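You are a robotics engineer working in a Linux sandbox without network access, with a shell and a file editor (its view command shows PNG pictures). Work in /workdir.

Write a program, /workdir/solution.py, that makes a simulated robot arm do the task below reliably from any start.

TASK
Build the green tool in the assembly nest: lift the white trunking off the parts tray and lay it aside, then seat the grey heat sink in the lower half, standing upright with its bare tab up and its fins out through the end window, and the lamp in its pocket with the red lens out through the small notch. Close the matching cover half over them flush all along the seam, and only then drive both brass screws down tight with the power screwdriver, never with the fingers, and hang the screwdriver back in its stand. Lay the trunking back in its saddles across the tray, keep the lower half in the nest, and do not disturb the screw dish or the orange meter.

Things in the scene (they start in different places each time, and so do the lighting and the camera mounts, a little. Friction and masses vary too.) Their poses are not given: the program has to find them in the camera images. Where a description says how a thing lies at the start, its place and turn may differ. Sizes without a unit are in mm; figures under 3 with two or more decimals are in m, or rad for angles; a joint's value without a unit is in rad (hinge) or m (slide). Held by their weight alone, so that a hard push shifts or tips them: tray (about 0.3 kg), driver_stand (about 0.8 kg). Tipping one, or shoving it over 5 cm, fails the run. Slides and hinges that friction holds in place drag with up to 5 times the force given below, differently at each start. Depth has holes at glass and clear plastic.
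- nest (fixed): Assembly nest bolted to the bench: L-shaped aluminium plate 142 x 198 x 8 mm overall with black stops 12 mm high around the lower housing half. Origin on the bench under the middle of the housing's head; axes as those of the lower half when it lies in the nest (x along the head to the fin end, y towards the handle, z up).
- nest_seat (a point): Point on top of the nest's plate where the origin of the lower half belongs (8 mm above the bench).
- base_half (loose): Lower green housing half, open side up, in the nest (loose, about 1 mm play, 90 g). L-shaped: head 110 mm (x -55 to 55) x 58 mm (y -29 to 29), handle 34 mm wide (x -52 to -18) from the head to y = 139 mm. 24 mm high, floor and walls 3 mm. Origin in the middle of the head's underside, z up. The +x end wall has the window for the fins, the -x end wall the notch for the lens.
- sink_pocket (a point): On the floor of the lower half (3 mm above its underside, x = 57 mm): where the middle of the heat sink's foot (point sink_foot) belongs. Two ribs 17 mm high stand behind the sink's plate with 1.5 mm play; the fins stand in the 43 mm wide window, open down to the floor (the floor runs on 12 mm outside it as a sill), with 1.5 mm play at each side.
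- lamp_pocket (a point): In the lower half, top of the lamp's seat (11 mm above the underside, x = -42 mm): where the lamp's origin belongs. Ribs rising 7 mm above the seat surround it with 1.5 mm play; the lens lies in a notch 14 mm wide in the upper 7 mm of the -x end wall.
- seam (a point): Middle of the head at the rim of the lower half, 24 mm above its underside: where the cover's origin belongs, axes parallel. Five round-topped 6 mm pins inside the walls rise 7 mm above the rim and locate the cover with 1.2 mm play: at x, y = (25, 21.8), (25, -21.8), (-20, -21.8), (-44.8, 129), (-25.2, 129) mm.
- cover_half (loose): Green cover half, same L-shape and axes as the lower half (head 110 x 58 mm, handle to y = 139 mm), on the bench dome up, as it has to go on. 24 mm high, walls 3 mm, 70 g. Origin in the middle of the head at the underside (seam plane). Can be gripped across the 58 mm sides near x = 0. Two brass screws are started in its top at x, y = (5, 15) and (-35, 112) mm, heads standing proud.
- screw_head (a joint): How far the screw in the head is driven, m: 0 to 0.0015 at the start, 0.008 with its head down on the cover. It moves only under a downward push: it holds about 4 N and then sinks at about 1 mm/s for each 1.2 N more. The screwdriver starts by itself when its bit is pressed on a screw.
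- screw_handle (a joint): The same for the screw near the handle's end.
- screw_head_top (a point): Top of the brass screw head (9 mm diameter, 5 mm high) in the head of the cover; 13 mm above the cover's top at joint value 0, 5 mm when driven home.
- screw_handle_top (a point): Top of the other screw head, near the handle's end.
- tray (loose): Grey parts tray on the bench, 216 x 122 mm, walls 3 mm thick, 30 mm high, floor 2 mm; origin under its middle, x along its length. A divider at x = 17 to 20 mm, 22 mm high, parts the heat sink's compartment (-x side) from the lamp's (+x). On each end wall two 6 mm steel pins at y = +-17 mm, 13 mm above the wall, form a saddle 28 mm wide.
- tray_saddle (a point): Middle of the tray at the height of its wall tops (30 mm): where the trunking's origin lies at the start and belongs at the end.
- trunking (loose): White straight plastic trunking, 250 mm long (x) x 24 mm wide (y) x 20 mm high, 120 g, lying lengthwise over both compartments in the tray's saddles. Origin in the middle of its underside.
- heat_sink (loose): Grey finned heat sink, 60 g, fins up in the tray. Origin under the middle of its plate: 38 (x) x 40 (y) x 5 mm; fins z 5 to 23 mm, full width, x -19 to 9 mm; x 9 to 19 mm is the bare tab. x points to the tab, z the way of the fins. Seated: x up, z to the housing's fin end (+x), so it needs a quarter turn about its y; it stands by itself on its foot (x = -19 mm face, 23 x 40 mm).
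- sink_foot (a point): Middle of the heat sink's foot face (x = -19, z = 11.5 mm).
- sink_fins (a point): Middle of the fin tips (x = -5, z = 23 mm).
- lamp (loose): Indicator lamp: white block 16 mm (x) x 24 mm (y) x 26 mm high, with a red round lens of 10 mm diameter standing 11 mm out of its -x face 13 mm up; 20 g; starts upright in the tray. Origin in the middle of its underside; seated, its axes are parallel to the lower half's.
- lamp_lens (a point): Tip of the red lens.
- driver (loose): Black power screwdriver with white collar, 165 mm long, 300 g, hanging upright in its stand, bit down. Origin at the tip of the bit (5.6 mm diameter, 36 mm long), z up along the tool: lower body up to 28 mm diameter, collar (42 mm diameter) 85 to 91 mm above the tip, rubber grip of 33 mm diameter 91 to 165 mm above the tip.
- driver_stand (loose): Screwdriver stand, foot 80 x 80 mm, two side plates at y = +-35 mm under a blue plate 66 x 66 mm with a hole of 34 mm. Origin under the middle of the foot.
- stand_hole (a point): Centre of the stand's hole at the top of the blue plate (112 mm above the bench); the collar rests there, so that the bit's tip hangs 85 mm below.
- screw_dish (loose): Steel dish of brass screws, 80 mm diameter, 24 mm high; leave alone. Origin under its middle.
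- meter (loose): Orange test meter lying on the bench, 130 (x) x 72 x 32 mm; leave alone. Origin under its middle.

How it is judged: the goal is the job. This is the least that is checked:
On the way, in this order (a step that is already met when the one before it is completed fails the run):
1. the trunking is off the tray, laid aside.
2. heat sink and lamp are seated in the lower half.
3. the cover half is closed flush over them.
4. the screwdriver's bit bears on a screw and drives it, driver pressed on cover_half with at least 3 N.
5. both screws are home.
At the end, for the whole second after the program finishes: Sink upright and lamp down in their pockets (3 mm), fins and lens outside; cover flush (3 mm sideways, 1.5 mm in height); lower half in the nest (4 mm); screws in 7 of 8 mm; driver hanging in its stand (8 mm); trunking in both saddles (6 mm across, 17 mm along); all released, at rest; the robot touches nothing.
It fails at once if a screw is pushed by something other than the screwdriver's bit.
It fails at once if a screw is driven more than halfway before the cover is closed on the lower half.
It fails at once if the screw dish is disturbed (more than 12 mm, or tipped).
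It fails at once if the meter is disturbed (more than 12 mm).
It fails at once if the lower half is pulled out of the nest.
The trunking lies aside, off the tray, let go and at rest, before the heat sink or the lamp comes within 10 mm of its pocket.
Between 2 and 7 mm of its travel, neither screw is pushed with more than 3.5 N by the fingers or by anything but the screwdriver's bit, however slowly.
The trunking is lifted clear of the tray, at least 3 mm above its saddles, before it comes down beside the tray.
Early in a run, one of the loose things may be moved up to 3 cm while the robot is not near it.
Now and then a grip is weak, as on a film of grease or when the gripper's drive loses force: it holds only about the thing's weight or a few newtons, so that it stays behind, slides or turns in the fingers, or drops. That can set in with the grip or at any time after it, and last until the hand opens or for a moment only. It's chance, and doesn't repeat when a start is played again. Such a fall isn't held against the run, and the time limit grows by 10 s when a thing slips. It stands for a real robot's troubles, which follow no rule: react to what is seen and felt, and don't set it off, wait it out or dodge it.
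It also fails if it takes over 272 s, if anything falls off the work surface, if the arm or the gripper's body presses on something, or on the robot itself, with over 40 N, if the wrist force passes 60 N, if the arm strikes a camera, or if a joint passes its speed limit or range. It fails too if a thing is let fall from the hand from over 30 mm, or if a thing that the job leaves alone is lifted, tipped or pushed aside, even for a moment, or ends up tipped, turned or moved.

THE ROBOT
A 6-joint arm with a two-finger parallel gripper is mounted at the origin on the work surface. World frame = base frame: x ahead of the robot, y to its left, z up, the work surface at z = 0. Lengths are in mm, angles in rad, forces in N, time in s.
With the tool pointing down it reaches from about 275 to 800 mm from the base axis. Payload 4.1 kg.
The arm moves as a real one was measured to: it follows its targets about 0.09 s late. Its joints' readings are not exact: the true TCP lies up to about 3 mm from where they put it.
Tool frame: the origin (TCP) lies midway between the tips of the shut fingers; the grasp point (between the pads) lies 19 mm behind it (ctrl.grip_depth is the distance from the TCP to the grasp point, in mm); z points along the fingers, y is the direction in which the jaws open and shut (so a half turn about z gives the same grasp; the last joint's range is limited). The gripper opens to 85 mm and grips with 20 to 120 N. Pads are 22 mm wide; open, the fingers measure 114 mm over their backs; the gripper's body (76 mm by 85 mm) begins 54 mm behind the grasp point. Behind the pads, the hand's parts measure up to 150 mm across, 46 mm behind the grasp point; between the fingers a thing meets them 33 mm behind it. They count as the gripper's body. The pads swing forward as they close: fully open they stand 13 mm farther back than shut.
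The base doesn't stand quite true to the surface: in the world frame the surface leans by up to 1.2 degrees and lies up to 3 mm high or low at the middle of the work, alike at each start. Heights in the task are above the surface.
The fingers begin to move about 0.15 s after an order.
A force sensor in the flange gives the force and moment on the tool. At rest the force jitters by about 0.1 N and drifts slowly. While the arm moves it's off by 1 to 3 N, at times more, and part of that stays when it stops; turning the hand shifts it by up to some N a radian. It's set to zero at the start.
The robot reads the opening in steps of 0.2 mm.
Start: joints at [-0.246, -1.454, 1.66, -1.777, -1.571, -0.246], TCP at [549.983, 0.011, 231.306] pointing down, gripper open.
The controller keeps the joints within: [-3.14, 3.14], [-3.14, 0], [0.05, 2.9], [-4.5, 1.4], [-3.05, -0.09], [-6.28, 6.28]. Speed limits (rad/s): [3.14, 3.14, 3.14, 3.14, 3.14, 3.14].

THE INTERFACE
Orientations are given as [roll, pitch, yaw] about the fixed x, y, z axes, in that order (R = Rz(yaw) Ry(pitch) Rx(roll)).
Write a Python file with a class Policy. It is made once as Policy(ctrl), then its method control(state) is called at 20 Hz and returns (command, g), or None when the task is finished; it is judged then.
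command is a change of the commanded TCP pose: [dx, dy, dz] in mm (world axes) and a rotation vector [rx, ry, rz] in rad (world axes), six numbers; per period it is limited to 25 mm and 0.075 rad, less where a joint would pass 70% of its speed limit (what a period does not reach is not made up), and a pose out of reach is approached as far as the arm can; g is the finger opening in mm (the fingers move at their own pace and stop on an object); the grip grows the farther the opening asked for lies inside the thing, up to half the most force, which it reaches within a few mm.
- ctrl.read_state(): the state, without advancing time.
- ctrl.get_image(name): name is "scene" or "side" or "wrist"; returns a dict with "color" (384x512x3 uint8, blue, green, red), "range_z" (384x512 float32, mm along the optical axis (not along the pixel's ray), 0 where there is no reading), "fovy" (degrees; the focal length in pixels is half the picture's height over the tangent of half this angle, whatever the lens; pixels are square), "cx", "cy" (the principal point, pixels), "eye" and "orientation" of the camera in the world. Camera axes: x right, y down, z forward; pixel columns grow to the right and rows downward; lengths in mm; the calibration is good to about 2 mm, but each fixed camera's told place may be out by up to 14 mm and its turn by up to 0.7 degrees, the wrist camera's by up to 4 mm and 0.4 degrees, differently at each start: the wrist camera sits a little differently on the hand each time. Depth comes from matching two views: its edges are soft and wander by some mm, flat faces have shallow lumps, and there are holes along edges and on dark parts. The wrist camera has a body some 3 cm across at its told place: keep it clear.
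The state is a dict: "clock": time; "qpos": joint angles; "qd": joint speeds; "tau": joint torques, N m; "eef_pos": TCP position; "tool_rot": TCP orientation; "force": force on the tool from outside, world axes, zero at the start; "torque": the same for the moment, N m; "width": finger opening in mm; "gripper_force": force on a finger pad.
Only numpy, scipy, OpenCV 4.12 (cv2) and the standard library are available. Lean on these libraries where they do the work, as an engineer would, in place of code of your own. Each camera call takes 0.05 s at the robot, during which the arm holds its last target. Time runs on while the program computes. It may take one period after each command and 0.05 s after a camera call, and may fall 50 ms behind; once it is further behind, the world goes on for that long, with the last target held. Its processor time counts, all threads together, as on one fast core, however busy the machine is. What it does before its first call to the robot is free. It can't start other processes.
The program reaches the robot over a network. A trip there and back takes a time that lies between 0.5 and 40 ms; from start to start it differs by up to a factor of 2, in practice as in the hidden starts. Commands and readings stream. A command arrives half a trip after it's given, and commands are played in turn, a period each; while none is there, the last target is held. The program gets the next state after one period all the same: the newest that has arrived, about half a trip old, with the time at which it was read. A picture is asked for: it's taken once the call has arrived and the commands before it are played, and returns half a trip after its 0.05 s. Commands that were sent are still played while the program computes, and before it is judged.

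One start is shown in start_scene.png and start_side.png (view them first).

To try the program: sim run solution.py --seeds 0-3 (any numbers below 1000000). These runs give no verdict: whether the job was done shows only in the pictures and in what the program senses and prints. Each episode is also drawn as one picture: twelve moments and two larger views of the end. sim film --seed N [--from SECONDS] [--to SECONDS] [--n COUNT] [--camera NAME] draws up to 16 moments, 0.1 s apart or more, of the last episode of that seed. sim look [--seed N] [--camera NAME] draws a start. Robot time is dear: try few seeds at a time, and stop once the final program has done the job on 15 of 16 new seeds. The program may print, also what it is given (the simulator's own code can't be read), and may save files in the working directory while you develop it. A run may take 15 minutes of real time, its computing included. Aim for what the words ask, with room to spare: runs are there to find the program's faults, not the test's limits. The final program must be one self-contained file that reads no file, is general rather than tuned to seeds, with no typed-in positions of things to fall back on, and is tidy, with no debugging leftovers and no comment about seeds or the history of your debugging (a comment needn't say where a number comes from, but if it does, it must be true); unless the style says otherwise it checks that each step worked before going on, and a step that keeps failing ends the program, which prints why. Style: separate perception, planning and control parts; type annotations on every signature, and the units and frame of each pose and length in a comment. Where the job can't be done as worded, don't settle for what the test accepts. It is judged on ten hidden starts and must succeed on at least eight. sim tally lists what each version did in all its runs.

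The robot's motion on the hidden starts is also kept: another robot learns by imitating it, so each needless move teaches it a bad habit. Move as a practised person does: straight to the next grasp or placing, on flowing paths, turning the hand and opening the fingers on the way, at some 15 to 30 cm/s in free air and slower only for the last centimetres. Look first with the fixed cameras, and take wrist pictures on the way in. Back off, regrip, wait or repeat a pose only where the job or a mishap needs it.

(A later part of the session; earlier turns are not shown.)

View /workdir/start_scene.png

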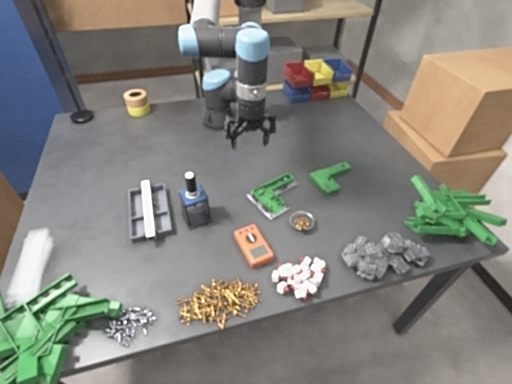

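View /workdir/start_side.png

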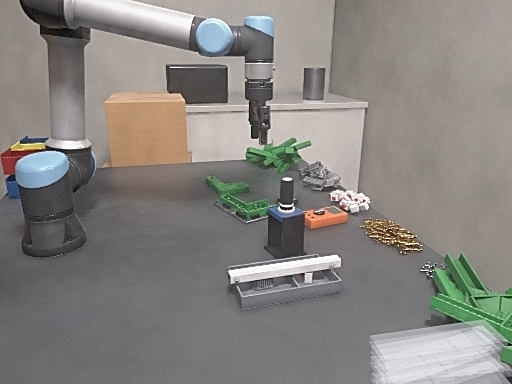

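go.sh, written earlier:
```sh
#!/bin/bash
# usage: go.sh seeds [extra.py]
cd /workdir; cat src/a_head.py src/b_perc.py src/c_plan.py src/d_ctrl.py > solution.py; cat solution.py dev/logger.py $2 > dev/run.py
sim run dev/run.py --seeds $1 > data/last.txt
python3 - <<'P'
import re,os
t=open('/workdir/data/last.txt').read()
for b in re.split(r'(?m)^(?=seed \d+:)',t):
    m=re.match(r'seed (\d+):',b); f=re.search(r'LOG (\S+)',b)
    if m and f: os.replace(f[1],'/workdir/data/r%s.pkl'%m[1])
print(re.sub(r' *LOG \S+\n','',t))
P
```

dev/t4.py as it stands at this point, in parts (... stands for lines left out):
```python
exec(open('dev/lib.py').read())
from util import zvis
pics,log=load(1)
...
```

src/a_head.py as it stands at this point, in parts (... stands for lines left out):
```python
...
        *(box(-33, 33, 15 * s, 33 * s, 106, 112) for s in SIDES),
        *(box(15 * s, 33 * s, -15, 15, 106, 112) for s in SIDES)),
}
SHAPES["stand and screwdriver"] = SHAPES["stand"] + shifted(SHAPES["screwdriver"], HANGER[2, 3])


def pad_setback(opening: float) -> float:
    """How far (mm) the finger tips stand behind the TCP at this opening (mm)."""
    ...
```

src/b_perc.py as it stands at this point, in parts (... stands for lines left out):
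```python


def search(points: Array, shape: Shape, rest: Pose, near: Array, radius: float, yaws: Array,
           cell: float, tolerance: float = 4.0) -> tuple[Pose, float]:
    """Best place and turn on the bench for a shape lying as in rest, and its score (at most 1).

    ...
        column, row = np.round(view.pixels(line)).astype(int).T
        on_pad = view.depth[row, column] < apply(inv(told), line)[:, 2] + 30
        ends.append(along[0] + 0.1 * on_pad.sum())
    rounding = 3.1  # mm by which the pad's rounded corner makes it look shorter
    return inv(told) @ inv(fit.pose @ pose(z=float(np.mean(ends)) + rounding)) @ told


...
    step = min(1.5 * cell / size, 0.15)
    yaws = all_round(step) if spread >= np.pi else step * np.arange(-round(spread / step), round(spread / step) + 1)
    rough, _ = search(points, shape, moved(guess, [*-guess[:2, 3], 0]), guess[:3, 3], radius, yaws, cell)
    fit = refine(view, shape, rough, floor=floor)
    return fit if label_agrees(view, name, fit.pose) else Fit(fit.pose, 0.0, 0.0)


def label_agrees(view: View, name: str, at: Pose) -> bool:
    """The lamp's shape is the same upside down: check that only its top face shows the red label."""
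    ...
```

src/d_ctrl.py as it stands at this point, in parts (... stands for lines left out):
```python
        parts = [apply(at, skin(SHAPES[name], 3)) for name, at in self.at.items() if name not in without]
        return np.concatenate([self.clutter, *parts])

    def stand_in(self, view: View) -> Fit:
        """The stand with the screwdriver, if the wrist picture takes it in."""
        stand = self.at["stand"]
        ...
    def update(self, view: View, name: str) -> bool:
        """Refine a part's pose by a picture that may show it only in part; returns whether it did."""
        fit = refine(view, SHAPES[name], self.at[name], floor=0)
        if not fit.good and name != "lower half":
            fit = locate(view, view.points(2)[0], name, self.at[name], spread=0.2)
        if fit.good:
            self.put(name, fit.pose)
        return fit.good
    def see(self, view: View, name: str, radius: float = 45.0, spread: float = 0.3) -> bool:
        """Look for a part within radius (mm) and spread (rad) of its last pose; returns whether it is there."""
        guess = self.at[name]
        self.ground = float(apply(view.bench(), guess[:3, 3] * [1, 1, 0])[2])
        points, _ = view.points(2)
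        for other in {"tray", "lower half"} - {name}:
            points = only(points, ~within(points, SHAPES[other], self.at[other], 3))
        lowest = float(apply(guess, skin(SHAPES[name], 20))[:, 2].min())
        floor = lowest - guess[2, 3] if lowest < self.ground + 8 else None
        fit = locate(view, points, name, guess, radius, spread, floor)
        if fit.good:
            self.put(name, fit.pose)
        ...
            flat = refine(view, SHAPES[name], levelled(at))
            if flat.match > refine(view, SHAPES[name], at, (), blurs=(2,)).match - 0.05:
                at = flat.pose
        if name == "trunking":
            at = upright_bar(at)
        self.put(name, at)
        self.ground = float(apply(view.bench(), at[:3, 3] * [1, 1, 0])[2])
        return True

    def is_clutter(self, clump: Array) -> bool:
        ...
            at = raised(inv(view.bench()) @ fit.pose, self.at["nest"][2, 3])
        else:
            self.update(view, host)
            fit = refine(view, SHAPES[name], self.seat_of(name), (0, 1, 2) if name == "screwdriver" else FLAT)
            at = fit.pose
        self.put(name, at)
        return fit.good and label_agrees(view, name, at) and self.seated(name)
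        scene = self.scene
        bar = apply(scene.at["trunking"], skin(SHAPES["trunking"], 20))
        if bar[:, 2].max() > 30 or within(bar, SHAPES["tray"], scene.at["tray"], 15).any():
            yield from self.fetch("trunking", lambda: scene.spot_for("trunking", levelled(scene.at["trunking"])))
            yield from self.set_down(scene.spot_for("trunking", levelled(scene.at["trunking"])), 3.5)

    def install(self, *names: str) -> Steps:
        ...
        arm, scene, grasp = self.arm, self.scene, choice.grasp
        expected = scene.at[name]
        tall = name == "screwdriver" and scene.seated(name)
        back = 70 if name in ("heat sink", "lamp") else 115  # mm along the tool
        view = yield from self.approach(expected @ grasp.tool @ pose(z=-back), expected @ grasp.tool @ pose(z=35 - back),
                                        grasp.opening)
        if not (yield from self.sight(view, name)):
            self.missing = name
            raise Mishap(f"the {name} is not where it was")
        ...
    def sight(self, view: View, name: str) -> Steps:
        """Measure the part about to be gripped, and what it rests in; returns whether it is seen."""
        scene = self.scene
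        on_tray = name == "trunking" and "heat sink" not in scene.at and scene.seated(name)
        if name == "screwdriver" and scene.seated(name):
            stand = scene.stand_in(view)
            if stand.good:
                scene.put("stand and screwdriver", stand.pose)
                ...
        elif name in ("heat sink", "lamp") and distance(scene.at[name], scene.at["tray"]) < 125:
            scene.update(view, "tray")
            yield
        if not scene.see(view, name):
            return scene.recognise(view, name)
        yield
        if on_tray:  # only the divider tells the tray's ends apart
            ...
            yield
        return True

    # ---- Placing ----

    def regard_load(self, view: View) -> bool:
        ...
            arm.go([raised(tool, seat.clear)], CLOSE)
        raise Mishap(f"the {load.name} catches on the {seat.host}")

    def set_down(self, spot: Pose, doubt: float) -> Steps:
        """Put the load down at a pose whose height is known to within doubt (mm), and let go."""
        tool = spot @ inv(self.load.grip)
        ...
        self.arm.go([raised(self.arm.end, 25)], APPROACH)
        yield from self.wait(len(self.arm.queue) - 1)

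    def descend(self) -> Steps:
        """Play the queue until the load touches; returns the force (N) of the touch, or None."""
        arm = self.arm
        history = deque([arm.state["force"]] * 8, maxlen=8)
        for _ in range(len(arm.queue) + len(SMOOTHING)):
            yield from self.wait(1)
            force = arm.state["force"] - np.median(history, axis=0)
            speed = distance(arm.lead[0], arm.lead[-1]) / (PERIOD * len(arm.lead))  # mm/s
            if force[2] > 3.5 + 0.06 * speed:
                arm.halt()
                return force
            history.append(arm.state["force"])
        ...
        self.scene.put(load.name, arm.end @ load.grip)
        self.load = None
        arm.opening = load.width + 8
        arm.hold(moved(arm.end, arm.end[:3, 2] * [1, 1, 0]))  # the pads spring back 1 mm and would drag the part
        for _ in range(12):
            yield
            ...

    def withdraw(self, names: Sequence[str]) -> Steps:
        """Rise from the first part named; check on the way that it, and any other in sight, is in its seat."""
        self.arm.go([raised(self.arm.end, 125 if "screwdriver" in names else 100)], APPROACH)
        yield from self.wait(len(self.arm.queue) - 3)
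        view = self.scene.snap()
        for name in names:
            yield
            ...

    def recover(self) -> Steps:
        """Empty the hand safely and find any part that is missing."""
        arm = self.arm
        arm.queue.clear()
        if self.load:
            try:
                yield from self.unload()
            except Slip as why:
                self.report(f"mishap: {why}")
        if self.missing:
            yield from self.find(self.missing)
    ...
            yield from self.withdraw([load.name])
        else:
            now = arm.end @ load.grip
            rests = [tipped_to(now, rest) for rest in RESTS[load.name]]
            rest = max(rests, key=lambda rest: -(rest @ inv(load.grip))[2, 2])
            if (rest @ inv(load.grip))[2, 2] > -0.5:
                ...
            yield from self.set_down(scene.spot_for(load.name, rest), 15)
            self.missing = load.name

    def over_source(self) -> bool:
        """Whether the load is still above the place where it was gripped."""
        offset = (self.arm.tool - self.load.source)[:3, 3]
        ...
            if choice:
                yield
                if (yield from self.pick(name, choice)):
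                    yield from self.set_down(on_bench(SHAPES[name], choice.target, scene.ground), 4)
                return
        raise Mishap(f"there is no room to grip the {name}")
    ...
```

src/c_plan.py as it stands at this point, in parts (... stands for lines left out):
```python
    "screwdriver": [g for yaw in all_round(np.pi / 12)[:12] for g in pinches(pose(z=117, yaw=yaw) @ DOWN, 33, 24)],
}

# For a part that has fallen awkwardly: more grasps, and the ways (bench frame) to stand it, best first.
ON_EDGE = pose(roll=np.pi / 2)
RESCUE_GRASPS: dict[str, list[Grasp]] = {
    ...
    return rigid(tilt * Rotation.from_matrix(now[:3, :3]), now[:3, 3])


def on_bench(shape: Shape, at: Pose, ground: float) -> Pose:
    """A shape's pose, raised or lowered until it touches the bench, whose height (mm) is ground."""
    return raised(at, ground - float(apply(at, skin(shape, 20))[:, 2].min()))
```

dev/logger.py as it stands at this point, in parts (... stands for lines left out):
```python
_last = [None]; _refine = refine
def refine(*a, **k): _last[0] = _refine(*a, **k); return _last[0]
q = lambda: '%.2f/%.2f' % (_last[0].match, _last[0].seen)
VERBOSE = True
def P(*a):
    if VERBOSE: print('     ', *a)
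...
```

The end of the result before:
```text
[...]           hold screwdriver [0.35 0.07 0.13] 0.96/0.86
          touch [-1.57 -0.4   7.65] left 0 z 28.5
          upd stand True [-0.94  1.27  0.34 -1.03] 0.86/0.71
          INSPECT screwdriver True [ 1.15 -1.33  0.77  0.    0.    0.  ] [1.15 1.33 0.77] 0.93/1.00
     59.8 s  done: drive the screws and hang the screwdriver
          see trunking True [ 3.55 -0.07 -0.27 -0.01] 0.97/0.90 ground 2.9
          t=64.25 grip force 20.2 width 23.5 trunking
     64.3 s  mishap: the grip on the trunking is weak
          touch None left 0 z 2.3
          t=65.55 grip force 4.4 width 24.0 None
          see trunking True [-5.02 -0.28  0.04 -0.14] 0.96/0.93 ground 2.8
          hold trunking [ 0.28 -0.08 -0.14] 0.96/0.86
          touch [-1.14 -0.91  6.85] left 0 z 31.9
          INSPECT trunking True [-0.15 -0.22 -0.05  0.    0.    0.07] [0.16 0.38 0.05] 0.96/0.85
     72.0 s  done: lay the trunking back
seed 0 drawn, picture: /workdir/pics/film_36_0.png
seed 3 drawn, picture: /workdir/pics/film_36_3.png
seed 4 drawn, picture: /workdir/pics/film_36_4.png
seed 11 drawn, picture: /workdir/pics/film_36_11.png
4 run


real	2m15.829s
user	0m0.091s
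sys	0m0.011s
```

```bash
cd /workdir; python3 - <<'E'
exec(open('dev/lib.py').read())
pics,log=load(11)
for i,p in enumerate(pics[:18]):
    print(i,p['cam'],round(p['t'],1),{k:show(v)[[0,1,2,5]] for k,v in p['at'].items() if k in('tray','lamp','heat sink')})
sheet(11,sel=range(3,18))
E
```

View /workdir/pics/v.png

```text
0 wrist 0.0 {}
1 scene 0.0 {}
2 side 0.0 {}
3 wrist 2.1 {'tray': array([ 471.5 ,  358.71,    0.  , -180.  ])}
4 scene 3.8 {'tray': array([460.07, 355.73,   1.67,   0.37])}
5 wrist 6.9 {'tray': array([460.07, 355.73,   1.67,   0.37])}
6 wrist 8.8 {'tray': array([458.33, 355.48,   1.77,   0.49]), 'heat sink': array([429.38, 356.14,   3.95,  86.43]), 'lamp': array([542.52, 349.71,   3.84,  28.53])}
7 scene 10.0 {'tray': array([459.64, 356.25,   1.74,   0.7 ]), 'heat sink': array([429.81, 357.27,   3.63,  87.39]), 'lamp': array([542.52, 349.71,   3.84,  28.53])}
8 wrist 14.8 {'tray': array([459.64, 356.25,   1.74,   0.7 ]), 'heat sink': array([489.34, 176.13,  22.86,   0.  ]), 'lamp': array([542.52, 349.71,   3.84,  28.53])}
9 scene 16.7 {'tray': array([459.64, 356.25,   1.74,   0.7 ]), 'heat sink': array([491.57, 176.07,  19.61,   0.  ]), 'lamp': array([542.52, 349.71,   3.84,  28.53])}
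10 wrist 18.4 {'tray': array([459.64, 356.25,   1.74,   0.7 ]), 'heat sink': array([491.57, 176.07,  19.61,   0.  ]), 'lamp': array([542.52, 349.71,   3.84,  28.53])}
11 wrist 21.2 {'tray': array([459.64, 356.25,   1.74,   0.7 ]), 'heat sink': array([576.86, -77.6 ,  29.76,   0.  ]), 'lamp': array([542.52, 349.71,   3.84,  28.53])}
12 wrist 23.4 {'tray': array([459.64, 356.25,   1.74,   0.7 ]), 'heat sink': array([576.88, -77.54,  30.29,   0.  ]), 'lamp': array([542.52, 349.71,   3.84,  28.53])}
13 scene 24.6 {'tray': array([463.55, 356.1 ,   1.98,   0.79]), 'heat sink': array([576.88, -77.54,  30.29,   0.  ]), 'lamp': array([542.26, 350.54,   3.87,  26.4 ])}
14 wrist 28.3 {'tray': array([463.55, 356.1 ,   1.98,   0.79]), 'heat sink': array([576.88, -77.54,  30.29,   0.  ]), 'lamp': array([527.59, 214.7 ,   1.31, -16.47])}
15 scene 29.5 {'tray': array([463.55, 356.1 ,   1.98,   0.79]), 'heat sink': array([576.88, -77.54,  30.29,   0.  ]), 'lamp': array([527.79, 214.63,   1.18, -15.01])}
16 wrist 31.2 {'tray': array([463.55, 356.1 ,   1.98,   0.79]), 'heat sink': array([576.88, -77.54,  30.29,   0.  ]), 'lamp': array([527.79, 214.63,   1.18, -15.01])}
17 wrist 33.9 {'tray': array([463.55, 356.1 ,   1.98,   0.79]), 'heat sink': array([576.88, -77.54,  30.29,   0.  ]), 'lamp': array([493.43, -52.19,  19.28, -16.78])}
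<sys>:0: UserWarning: Gimbal lock detected. Setting third angle to zero since it is not possible to uniquely determine all angles.
```

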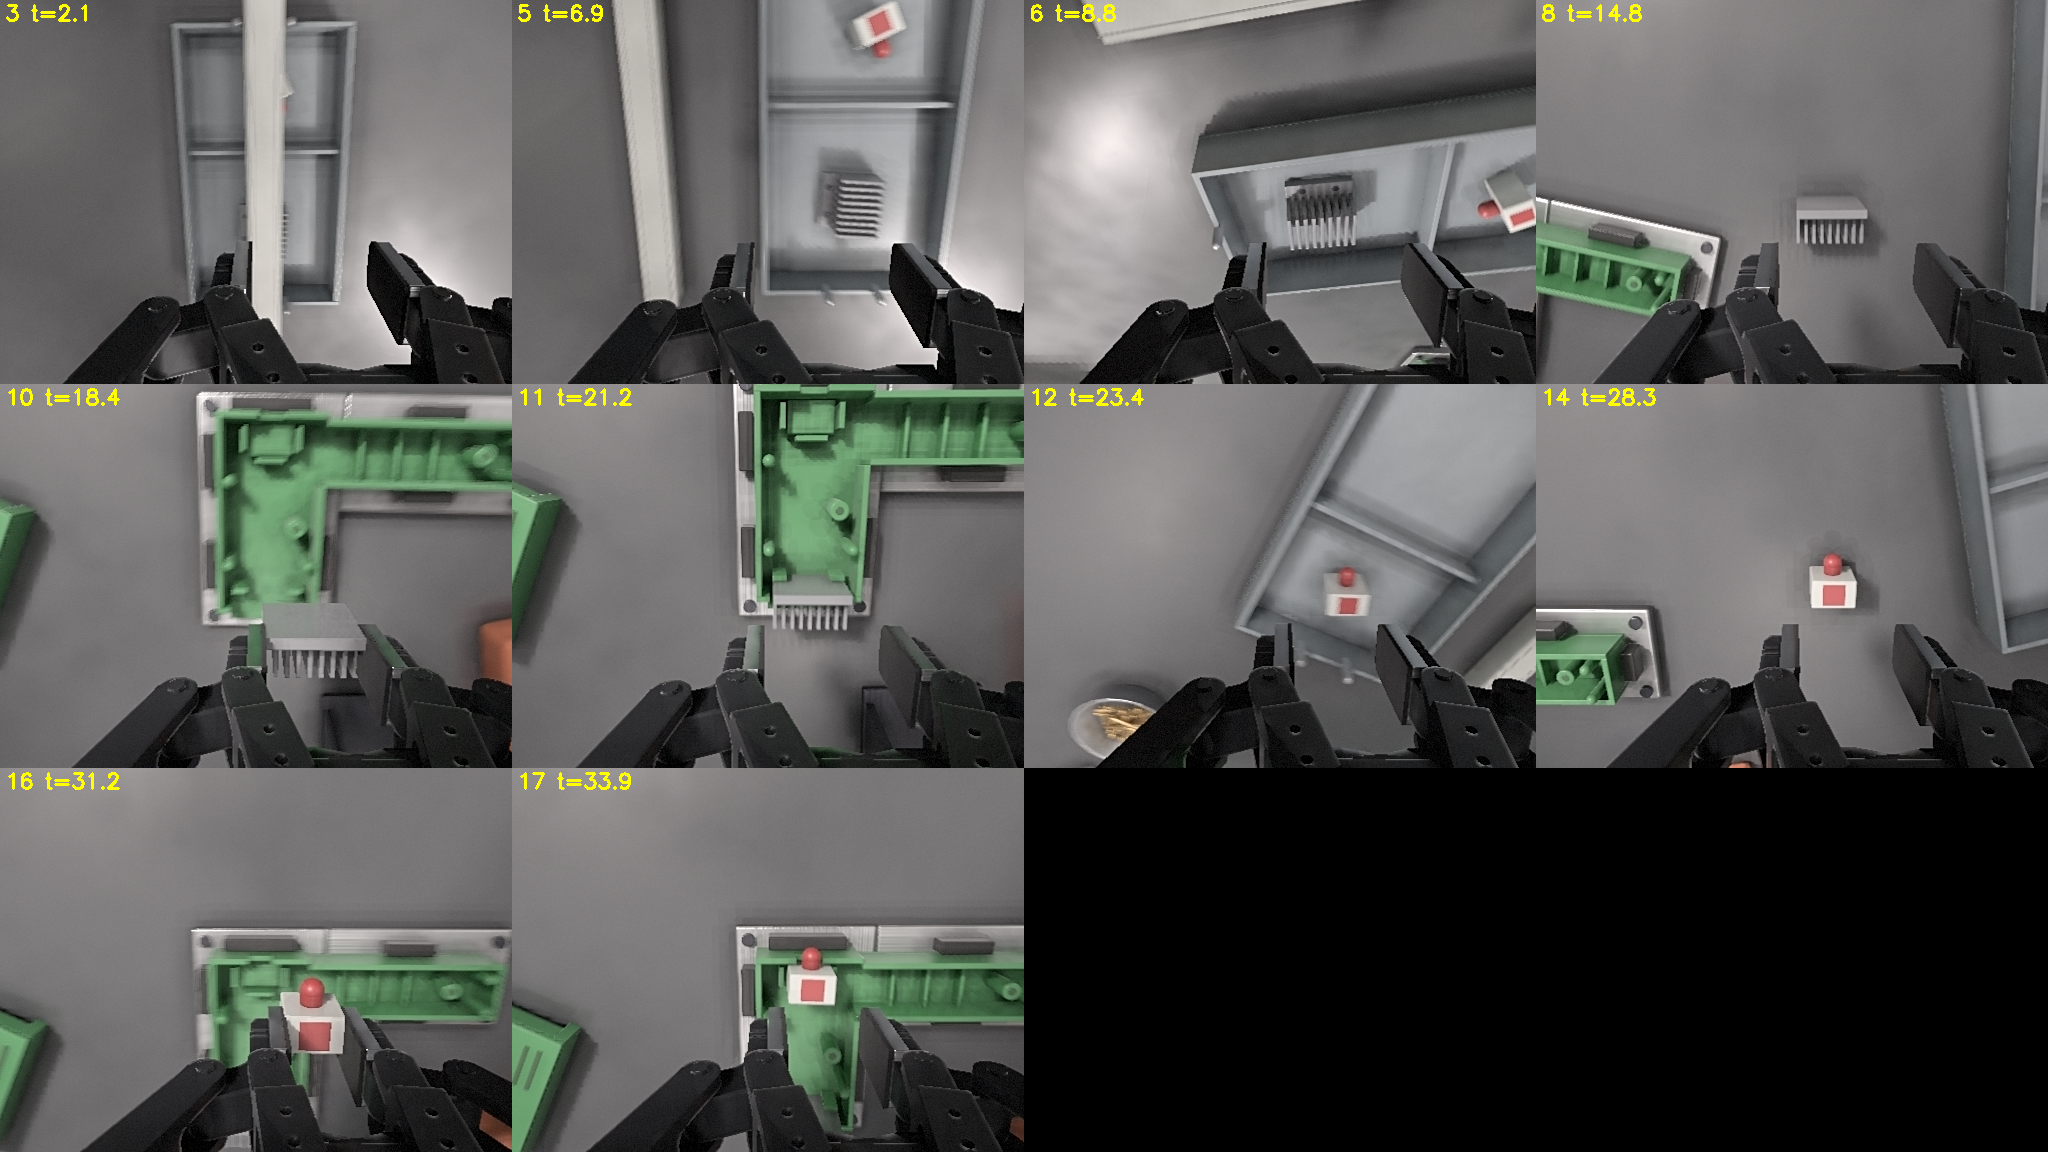

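```bash
cd /workdir; cat >> dev/lib.py <<'E'
import warnings; warnings.simplefilter('ignore')
class _A: pass
def scene_at(p):
    sc=Scene(None,None); sc.at={k:v.copy() for k,v in p['at'].items()}; sc.clutter=p['clutter']; sc.tool_in_eye=p['tie']; sc.scene_eye=p['scene_eye']; return sc
def rel(a,b): return np.r_[(b-a)[:3,3],np.degrees(turn_between(a,b))]
E
python3 - <<'E'
exec(open('dev/lib.py').read())
pics,log=load(11); p=pics[8]; v=vw(p); truth=pics[9]['at']['heat sink']; g=p['at']['heat sink']; print(rel(truth,g))
sh=SHAPES['heat sink']
r,s=search(v.points(2)[0],sh,moved(g,[*-g[:2,3],0]),g[:3,3],45,.15*np.arange(-2,3),2.); print('search',rel(truth,r),s)
for k in range(1,9): f=refine(v,sh,r,floor=-19,blurs=COARSE_TO_FINE[:k]); print(k,rel(truth,f.pose),f.match,f.seen)
T=truth
for dz in (-3,0,3):
  for dy in (0,2,4):
    f=refine(v,sh,moved(truth,[1,dy,dz]),floor=-19); print(dz,dy,rel(truth,f.pose),f.match)
for i in (3,5,6,12):
    p=pics[i]; v=vw(p); t0=time.time(); f=locate(v,v.points(2)[0],'tray',pics[5]['at']['tray'],spread=.2); g=locate(v,v.points(2)[0],'tray',pics[5]['at']['tray']@FLIP,spread=.2); print(i,show(f.pose),f.match,show(g.pose),g.match,time.time()-t0)
E
```

```text
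[-2.23  0.06  3.25  0.    0.   -0.89]
search [ -5.47 -42.55   3.25   0.     0.   -18.08] 0.19333333333333333
1 [ -3.8  -42.78  -3.88   0.     0.   -18.76] 0.029940119760479042 0.9855341246290801
2 [ -3.03 -42.46  -7.89   0.     0.   -19.99] 0.03715670436187399 0.9895707982350581
3 [ -2.47 -42.34 -11.9    0.     0.   -20.55] 0.1 0.9904801324503312
4 [ -1.58 -42.81 -16.61   0.     0.   -18.67] 0.11130434782608696 0.9961005199306759
5 [ -1.3  -42.84 -18.49   0.     0.   -16.93] 0.2702702702702703 0.9995473064735174
6 [ -1.2  -42.81 -19.3    0.    -0.   -16.22] 0.32169117647058826 1.0
7 [ -1.15 -42.85 -19.73   0.     0.   -15.9 ] 0.35359116022099446 1.0
8 [ -1.15 -42.82 -19.92   0.     0.   -16.21] 0.3712686567164179 1.0
-3 0 [-0.04 -0.01  0.22  0.   -0.   -0.02] 0.8416547788873039
-3 2 [-0.05 -0.01  0.2   0.    0.   -0.02] 0.8392603129445235
-3 4 [-0.05 -0.02  0.24 -0.   -0.   -0.01] 0.8501440922190202
0 0 [-0.05 -0.01  0.24  0.    0.   -0.02] 0.8503597122302158
0 2 [-0.04 -0.01  0.19  0.   -0.   -0.02] 0.840782122905028
0 4 [-0.05 -0.01  0.23  0.   -0.   -0.02] 0.8385714285714285
3 0 [-0.06 -0.02  0.21  0.    0.    0.  ] 0.84
3 2 [-0.06 -0.02  0.19  0.   -0.   -0.  ] 0.8394886363636364
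3 4 [-0.07 -0.02  0.22  0.    0.    0.02] 0.8489208633093526
3 [478.39 355.75   1.65   0.     0.     0.41] 0.9670542635658915 [ 478.44  355.77    1.64    0.      0.   -179.6 ] 0.9253656076651539 0.10837125778198242
5 [478.37 355.62   1.78   0.     0.     0.5 ] 0.9641943734015346 [ 467.24  355.49    1.75    0.      0.   -179.47] 0.8855639592239395 0.10575485229492188
6 [420.12 355.65   1.58   0.     0.     0.88] 0.6034002229654404 [ 430.92  384.12    0.95    0.      0.   -171.83] 0.3777996554270244 0.12795233726501465
12 [478.23 356.32   1.98   0.     0.     0.64] 0.9824854045037531 [ 504.23  356.69    1.98    0.      0.   -179.17] 0.8739930955120828 0.11494088172912598
```

```bash
cd /workdir; python3 - <<'E'
exec(open('dev/ed.py').read())
F('a_head.py').r('''HANGER[2, 3])
''','''HANGER[2, 3])
SHAPES["tray and trunking"] = SHAPES["tray"] + shifted(SHAPES["trunking"], SADDLE[2, 3])
''')
b=F('b_perc.py')
b.r('''    rounding = 3.1  # mm by which the pad's rounded corner makes it look shorter
    return inv(told) @ inv(fit.pose @ pose(z=float(np.mean(ends)) + rounding)) @ told''','''    seen_to_true = pose(y=0.45, z=3.1)  # tool frame; the real pads' rounded corners look shorter and off centre
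    return inv(told) @ inv(fit.pose @ pose(z=float(np.mean(ends))) @ seen_to_true) @ told''')
b.r("tolerance: float = 4.0","tolerance: float = 4.5")
b.r('''    fit = refine(view, shape, rough, floor=floor)
    return fit if''','''    fit = refine(view, shape, rough, floor=floor)
    if not fit.good:
        fit = refine(view, shape, guess, floor=floor)
    return fit if''')
d=F('d_ctrl.py')
d.r('''        if not fit.good and name != "lower half":
            fit = locate(view, view.points(2)[0], name, self.at[name], spread=0.2)
''','''        if name != "lower half" and fit.match < (0.93 if name == "tray" else 0.75):  # it may have been moved
            fit = max(fit, locate(view, view.points(2)[0], name, self.at[name], spread=0.2), key=lambda f: f.match)
''')
d.r('''        lowest = float(apply(guess, skin(SHAPES[name], 20))[:, 2].min())
        floor = lowest - guess[2, 3] if lowest < self.ground + 8 else None
''','''        lying, floor = on_bench(SHAPES[name], guess, self.ground + 1), None
        if distance(lying, guess) < 8:
            guess, floor = lying, self.ground + 1 - lying[2, 3]
''')
d.between('''        on_tray = name''','''        if name == "screwdriver" and scene.seated(name):
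            stand''','''        if name == "trunking" and "heat sink" not in scene.at and scene.seated(name):
            points, _ = view.points(2)
            first = locate(view, points, "tray and trunking", scene.at["tray"], radius=60)
            yield
            second = refine(view, SHAPES["tray and trunking"], first.pose @ FLIP, floor=0)
            best = max(first, second, key=lambda fit: fit.match)  # only the divider tells the ends apart
            if best.good:
                scene.put("tray", best.pose)
                scene.put(name, scene.seat_of(name))
            yield
''')
d.r('''        if name == "screwdriver" and scene.seated(name):
            stand''','''        elif name == "screwdriver" and scene.seated(name):
            stand''')
d.between('''        if not scene.see(view, name):
            return scene.recognise''','''    # ---- Placing''','''        return scene.see(view, name) or scene.recognise(view, name)

''')
d.between('''        back = 70 if name''','''        if not (yield from self.sight''','''        ahead, back = VIEWPOINTS[name]
        tool = expected @ grasp.tool
        view = yield from self.approach(tool @ pose(ahead, 0, -back), tool @ pose(0.7 * ahead, 0, 35 - back), grasp.opening)
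''')
d.r("arm.end[:3, 2] * [1, 1, 0]))  # the pads spring back 1 mm and would drag the part","arm.end[:3, 2] * [1.5, 1.5, 0]))  # the pads spring back and would drag the part")
d.between('''    def set_down(''','''    def descend''','''    def set_down(self, spot: Pose) -> Steps:
        """Put the load down on the bench, at spot or as near to that pose as its grip allows, and let go."""
        arm, scene, load = self.arm, self.scene, self.load
        shape = SHAPES[load.name]
        tool = spot @ inv(load.grip)
        view = yield from self.approach(raised(tool, 50), raised(tool, 30))
        scene.note_ground(view, spot)
        grip = fit_in_hand(view, load.name, view.eye @ scene.tool_in_eye, load.grip)
        yield from self.wait(1)
        doubt = 20.0 if grip is None else 2.0  # mm, in the height at which it touches
        if grip is not None:
            load.grip = grip
            spot = resting(load.name, spot, tool @ grip, grip)
        tool = on_bench(shape, spot, scene.ground) @ inv(load.grip)
        tips = apply(tool, skin(fingers(load.width), 3))[:, 2].min() - scene.ground  # mm
        arm.queue.clear()
        arm.go([raised(tool, doubt + 14)], APPROACH)
        arm.go([raised(tool, max(doubt, 2 - tips))], CLOSE)
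        yield from self.wait(len(arm.queue))
        arm.go([raised(tool, -min(3, tips + 1))], CREEP)
        yield from self.descend()
        yield from self.release()
        arm.go([raised(arm.end, 25)], APPROACH)
        yield from self.wait(len(arm.queue) - 1)

''')
d.r('levelled(scene.at["trunking"])), 3.5)','levelled(scene.at["trunking"])))')
d.r("self.set_down(on_bench(SHAPES[name], choice.target, scene.ground), 4)","self.set_down(choice.target)")
d.between('''            rests = [tipped_to(now''','''    def over_source''','''            yield from self.set_down(scene.spot_for(load.name, resting(load.name, now, now, load.grip)))

''')
d.r('''        self.ground = float(apply(view.bench(), guess[:3, 3] * [1, 1, 0])[2])
''','''        self.note_ground(view, guess)
''')
d.r('''        self.ground = float(apply(view.bench(), at[:3, 3] * [1, 1, 0])[2])
''','''        self.note_ground(view, at)
''')
d.r('''    def stand_in(''','''    def note_ground(self, view: View, at: Pose) -> None:
        """Measure the bench's height under a pose."""
        self.ground = float(apply(view.bench(), at[:3, 3] * [1, 1, 0])[2])

    def stand_in(''')
d.r('''        self.arm.go([raised(self.arm.end, 125 if "screwdriver" in names else 100)], APPROACH)
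        yield from self.wait(len(self.arm.queue) - 3)
''','''        arm = self.arm
        if names[0] == "trunking":  # far enough ahead to see its end
            arm.go([raised(arm.end, 40), raised(arm.end @ pose(x=45), 125)], 1.5 * APPROACH)
            yield from self.wait(len(arm.queue) + len(SMOOTHING))
        else:
            arm.go([raised(arm.end, 125 if names[0] == "screwdriver" else 100)], APPROACH)
            yield from self.wait(len(arm.queue) - 3)
''')
d.r('''            fit = refine(view, SHAPES[name], self.seat_of(name), (0, 1, 2) if name == "screwdriver" else FLAT)
''','''            if name == "trunking":
                fit = locate(view, view.points(2)[0], name, self.seat_of(name), spread=0.1, floor=None)
            else:
                fit = refine(view, SHAPES[name], self.seat_of(name), (0, 1, 2) if name == "screwdriver" else FLAT)
''')
c=F('c_plan.py')
c.r('''def on_bench(''','''def resting(name: str, wanted: Pose, now: Pose, grip: Pose) -> Pose:
    """A way to stand a held part (pose now, grip in the tool frame) with the hand above it.

    It is the side up that wanted has if that can be, else the one that leans the hand least.
    """
    def lean(rest: Pose) -> float:
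        return float(np.arccos(np.clip(-(rest @ inv(grip))[2, 2], -1, 1)))

    rests = [tipped_to(now, rest) for rest in RESTS[name]]
    rests.append(levelled(now))
    same = min(rests, key=lambda rest: angle_between(rest, wanted))
    return same if lean(same) < 1.1 else min(rests, key=lean)


def on_bench(''')
c.r('''# For a part that has fallen''','''# From where the wrist camera sees a part on the way in: mm ahead (tool x) of the grasp, and back along the tool.
VIEWPOINTS = {"trunking": (30, 145), "heat sink": (0, 70), "lamp": (0, 70), "cover": (0, 115), "screwdriver": (0, 115)}

# For a part that has fallen''')
E
cat > dev/inject.py <<'E'
import random
_rng = random.Random(os.getpid() * 7919 + int(time.time()))
_plan = dict(WANT)
_st = dict(name=None, t0=0, until=-1, g=0)
def inject(s, st, out):
    L = s.job.load
    if st['clock'] < _st['until']: return out[0], _st['g']
    if L is None: _st['name'] = None; return out
    if _st['name'] != L.name:
        _st.update(name=L.name, t0=st['clock'], when=_rng.uniform(*_plan[L.name]) if L.name in _plan else 1e9)
    if st['clock'] - _st['t0'] > _st['when']:
        del _plan[L.name]; _st.update(when=1e9, until=st['clock'] + 0.2, g=L.width + 2.5)
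        print('      INJECT drop', L.name, 't=%.1f' % st['clock'], st['eef_pos']); return out[0], _st['g']
    return out
E
mk(){ (echo "WANT=$1"; cat dev/inject.py) > dev/inj.py; }; mk "{'trunking':(0.5,1.2),'heat sink':(0.6,2.2),'lamp':(0.6,2.2),'cover':(0.7,2.2)}"; sed -i 's/^VERBOSE = True/VERBOSE = "WANT=" not in open("\/workdir\/dev\/run.py").read().split("\\n"+"WANT")[-1][:0] and open("\/workdir\/dev\/verbose").read().strip()=="1"/' dev/logger.py; sed -i 's/^VERBOSE = .*/VERBOSE = open("\/workdir\/dev\/verbose").read().strip()=="1"/' dev/logger.py; echo 0 > dev/verbose; time dev/go.sh 5-8 dev/inj.py
```

```text
seed 5: ran (46.34 s, 5.69 s of it while the program computed)
  peaks (forces smoothed over 0.04 s; joint_speed as a share of its limit): {'wrist_N': 3.59, 'joint_speed': 0.46}
  printed:
          INJECT drop trunking t=5.0 [ 532.46 -470.4    56.77]
          t=5.30 grip force 0.0 width 26.2 trunking
      5.5 s  mishap: the trunking slipped out of the fingers
          t=5.50 grip force 0.0 width 19.0 None
          identify trunking 5959 [ 533.22 -465.32   12.84   91.32    0.06  175.55] 0.82
          RECOGNISE trunking True [ 533.37 -465.09   12.63   90.      0.    175.54]
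      6.8 s  done: lay the trunking aside
          INJECT drop heat sink t=13.6 [574.97 -67.16  96.92]
          t=13.83 grip force 0.0 width 42.0 heat sink
     14.1 s  mishap: the heat sink slipped out of the fingers
          t=14.14 grip force 0.0 width 35.0 None
          identify heat sink 347 [565.03 -12.59   2.15  -1.81 -15.63  84.63] 0.39
          identify heat sink 351 [569.18  33.75   2.65   1.95 -12.72 -96.04] 0.34
          identify heat sink 362 [ 508.08  -12.52   18.04 -179.4    -0.62  126.56] 0.2
          RECOGNISE heat sink False [584.02   5.31  19.26  42.27 -88.86 129.97]
          identify heat sink 580 [572.08 -22.4    0.16  15.54   4.26 -55.18] 0.4
          identify heat sink 10401 [ 644.   -112.08    1.67   -3.45  -14.58  149.  ] 0.08
          RECOGNISE heat sink False [584.02   5.31  19.26  42.27 -88.86 129.97]
          RECOGNISE heat sink False [584.02   5.31  19.26  42.27 -88.86 129.97]
     21.1 s  mishap: the heat sink cannot be found
          identify heat sink 344 [561.56 -14.12   1.39  -4.64 -19.26 122.38] 0.37
          identify heat sink 364 [568.95  32.19   2.18   0.15 -16.01 -96.34] 0.37
          identify heat sink 343 [512.28  -6.47   1.58   5.1  -20.96  75.58] 0.44
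          RECOGNISE heat sink False [584.02   5.31  19.26  42.27 -88.86 129.97]
          identify heat sink 568 [567.55 -13.33   2.83   2.29 -14.72  78.18] 0.41
          identify heat sink 10581 [ 645.12 -111.8     0.68   -4.64  -14.61  155.5 ] 0.11
          RECOGNISE heat sink False [584.02   5.31  19.26  42.27 -88.86 129.97]
          identify heat sink 721 [0. 0. 0. 0. 0. 0.] 0.0
          RECOGNISE heat sink False [584.02   5.31  19.26  42.27 -88.86 129.97]
     29.8 s  mishap: the heat sink cannot be found
          identify heat sink 337 [560.58 -13.43   2.08  -2.3  -15.73 123.1 ] 0.37
          identify heat sink 340 [ 565.35   34.08    2.24    1.33  -15.65 -131.81] 0.38
          identify heat sink 347 [ 509.38  -16.73   -0.09   -4.41    1.36 -106.73] 0.29
          RECOGNISE heat sink False [584.02   5.31  19.26  42.27 -88.86 129.97]
          identify heat sink 580 [564.57 -24.27   0.07  -2.31  17.35 -89.09] 0.38
          identify heat sink 10515 [ 646.2  -107.89    1.3    -4.18  -12.96  157.07] 0.12
          RECOGNISE heat sink False [584.02   5.31  19.26  42.27 -88.86 129.97]
          RECOGNISE heat sink False [584.02   5.31  19.26  42.27 -88.86 129.97]
     39.4 s  mishap: the heat sink cannot be found
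          identify heat sink 356 [561.36 -13.84   2.44  -3.01 -13.97 122.15] 0.36
          identify heat sink 373 [568.45  32.37   2.1   -0.9  -15.74 -94.47] 0.4
          identify heat sink 325 [512.02  -5.98   1.76   4.02 -19.79  78.94] 0.44
          RECOGNISE heat sink False [584.02   5.31  19.26  42.27 -88.86 129.97]
          identify heat sink 567 [566.79 -13.87   2.88   2.75 -14.41  79.87] 0.4
          identify heat sink 10540 [ 646.23 -110.01    1.6    -1.55  -11.09  153.58] 0.1
          RECOGNISE heat sink False [584.02   5.31  19.26  42.27 -88.86 129.97]
     44.5 s  mishap: the heat sink cannot be found
    Stopped: could not seat the heat sink: the heat sink cannot be found.
seed 6: stopped at 76.09 s: the program stopped with an error, or used up its computing time (76.09 s, 1.38 s of it while the program computed)
  peaks (forces smoothed over 0.04 s; joint_speed as a share of its limit): {'wrist_N': 14.83, 'joint_speed': 0.51}
  printed:
    Traceback (most recent call last):
      File "/workdir/dev/run.py", line 1905, in control
        n = '/workdir/data/run_%d_%d.pkl' % (time.time(), os.getpid()); pickle.dump((s.pics, s.log), open(n, 'wb')); print('LOG', n)
                                                                        ~~~~~~~~~~~^^^^^^^^^^^^^^^^^^^^^^^^^^^^^^^^
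    OSError: [Errno 27] File too large
          INJECT drop trunking t=4.4 [ 449.6  -263.39   67.74]
          t=4.58 grip force 0.0 width 26.0 trunking
      5.1 s  mishap: the trunking slipped out of the fingers
          t=5.09 grip force 0.0 width 19.0 None
          identify trunking 6303 [ 471.44 -379.02   13.13  -88.34   -0.04 -173.32] 0.82
          RECOGNISE trunking True [ 470.12 -378.88   13.39  -90.      0.   -173.34]
      6.3 s  done: lay the trunking aside
          INJECT drop heat sink t=11.9 [ 442.95 -184.67   73.37]
          t=12.06 grip force 0.0 width 41.8 heat sink
     12.3 s  mishap: the heat sink slipped out of the fingers
          t=12.31 grip force 0.0 width 35.0 None
          identify heat sink 1845 [ 501.25 -184.1    20.95   58.05  -88.26   68.75] 0.8
          RECOGNISE heat sink True [ 501.28 -183.76   21.16  126.74  -90.      0.  ]
     20.3 s  done: seat the heat sink
          INJECT drop lamp t=24.1 [515.58 -40.3   92.79]
          t=24.33 grip force 0.0 width 26.2 lamp
     24.6 s  mishap: the lamp slipped out of the fingers
          t=24.58 grip force 0.0 width 19.0 None
          identify lamp 1534 [517.06  19.66  37.47 103.35  -0.98 -18.3 ] 0.71
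          RECOGNISE lamp True [517.06  19.66  37.47 103.35  -0.98 -18.3 ]
          t=36.71 grip force 29.8 width 25.2 lamp
     36.8 s  mishap: the grip on the lamp is weak
          t=37.66 grip force 1.5 width 26.0 None
          t=45.01 grip force 29.4 width 25.2 lamp
     45.1 s  mishap: the grip on the lamp is weak
          t=45.21 grip force 62.4 width 24.0 lamp
          t=53.86 grip force 29.8 width 25.2 lamp
     53.9 s  mishap: the grip on the lamp is weak
          t=54.81 grip force 1.2 width 26.0 None
     76.1 s  mishap: the lamp cannot be brought into a good grip
    Stopped: could not seat the lamp: the lamp cannot be brought into a good grip.
seed 7: ran (27.14 s, 3.92 s of it while the program computed)
  peaks (forces smoothed over 0.04 s; joint_speed as a share of its limit): {'wrist_N': 52.17, 'joint_speed': 0.46}
  printed:
          INJECT drop trunking t=5.4 [445.25 496.76  58.1 ]
          t=5.58 grip force 0.0 width 26.2 trunking
      5.8 s  mishap: the hand ran into something
      5.9 s  mishap: the hand ran into something
      5.9 s  mishap: the trunking slipped out of the fingers
          t=5.93 grip force 3.9 width 19.0 None
          identify trunking 6862 [448.33 515.43  -0.43   0.64  -0.13 177.81] 0.83
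          RECOGNISE trunking True [448.2  515.61  -0.43   0.     0.   177.8 ]
      7.2 s  done: lay the trunking aside
          INJECT drop heat sink t=13.5 [467.78 134.9  190.68]
          t=13.71 grip force 0.1 width 42.2 heat sink
     14.0 s  mishap: the heat sink slipped out of the fingers
          t=13.96 grip force 0.0 width 35.0 None
          identify heat sink 366 [476.55  45.44  -0.04  -5.14  -9.76 -55.11] 0.37
          identify heat sink 371 [445.53  63.91   1.9   -4.52 -18.02  23.4 ] 0.35
          identify heat sink 293 [0. 0. 0. 0. 0. 0.] 0.0
          RECOGNISE heat sink False [483.57  59.97  22.23  36.38 -65.04 112.63]
     15.6 s  mishap: the heat sink cannot be found
          identify heat sink 388 [475.51  45.96  -0.53  -9.66  -5.88 -55.43] 0.31
          identify heat sink 376 [446.62  59.42   1.19   0.52 -20.71 -15.29] 0.41
          identify heat sink 306 [0. 0. 0. 0. 0. 0.] 0.0
          RECOGNISE heat sink False [483.57  59.97  22.23  36.38 -65.04 112.63]
     17.5 s  mishap: the heat sink cannot be found
          identify heat sink 357 [466.79  54.41   1.23  -0.2  -19.28 169.84] 0.36
          identify heat sink 388 [445.41  64.04   2.09  -4.8  -17.2   23.68] 0.35
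          identify heat sink 287 [0. 0. 0. 0. 0. 0.] 0.0
          RECOGNISE heat sink False [483.57  59.97  22.23  36.38 -65.04 112.63]
          RECOGNISE heat sink False [483.57  59.97  22.23  36.38 -65.04 112.63]
     22.5 s  mishap: the heat sink cannot be found
          identify heat sink 370 [0. 0. 0. 0. 0. 0.] 0.0
          identify heat sink 388 [445.76  59.46   1.24   0.89 -20.54 -13.04] 0.4
          identify heat sink 300 [0. 0. 0. 0. 0. 0.] 0.0
          RECOGNISE heat sink False [483.57  59.97  22.23  36.38 -65.04 112.63]
     24.9 s  mishap: the heat sink cannot be found
    Stopped: could not seat the heat sink: the heat sink cannot be found.
seed 8: ran (87.84 s, 1.71 s of it while the program computed)
  peaks (forces smoothed over 0.04 s; joint_speed as a share of its limit): {'wrist_N': 27.16, 'joint_speed': 0.52}
  printed:
          INJECT drop trunking t=4.6 [ 406.15 -269.14   63.79]
          t=4.83 grip force 0.0 width 26.2 trunking
      5.1 s  mishap: the trunking slipped out of the fingers
          t=5.14 grip force 0.0 width 19.0 None
          identify trunking 6735 [ 415.75 -193.25   19.92 -179.21    0.04  178.67] 0.85
          RECOGNISE trunking True [ 415.8  -193.27   -0.08   -0.      0.    178.67]
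      6.4 s  done: lay the trunking aside
          INJECT drop heat sink t=12.1 [ 437.97 -181.03   87.64]
          t=12.29 grip force 0.0 width 41.8 heat sink
     12.5 s  mishap: the heat sink slipped out of the fingers
          t=12.54 grip force 0.0 width 35.0 None
          identify heat sink 2909 [ 477.4   -95.25   22.94 -179.93   -1.48    4.78] 0.85
          RECOGNISE heat sink True [477.44 -95.23  22.91 180.     0.     4.79]
          t=18.68 grip force 9.1 width 39.8 heat sink
          t=18.77 grip force 66.2 width 38.3 heat sink
          t=23.41 grip force 17.4 width 39.4 heat sink
     23.5 s  mishap: the grip on the heat sink is weak
          t=24.56 grip force 8.6 width 39.8 None
     30.9 s  done: seat the heat sink
          INJECT drop lamp t=35.9 [469.68  10.04  64.95]
          t=36.14 grip force 0.0 width 26.0 lamp
          t=36.34 grip force 39.7 width 22.3 lamp
     37.6 s  mishap: the lamp has turned in the fingers
     46.0 s  done: seat the lamp
          INJECT drop cover t=50.5 [448.3  247.77  76.25]
          t=50.74 grip force 0.0 width 60.2 cover
     51.0 s  mishap: the cover slipped out of the fingers
          t=50.99 grip force 0.0 width 53.0 None
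          identify cover 191 [0. 0. 0. 0. 0. 0.] 0.0
          identify cover 11886 [ 463.47  222.46    4.65   -0.39   -4.14 -102.89] 0.83
          RECOGNISE cover True [ 463.47  222.46    4.65   -0.39   -4.14 -102.89]
     62.4 s  done: close the cover
     78.0 s  done: drive the screws and hang the screwdriver
     86.1 s  done: lay the trunking back
seed 5 drawn, picture: /workdir/pics/film_40_5.png
seed 6 drawn, picture: /workdir/pics/film_40_6.png
seed 7 drawn, picture: /workdir/pics/film_40_7.png
seed 8 drawn, picture: /workdir/pics/film_40_8.png
4 run


real	2m39.971s
user	0m0.058s
sys	0m0.025s
```

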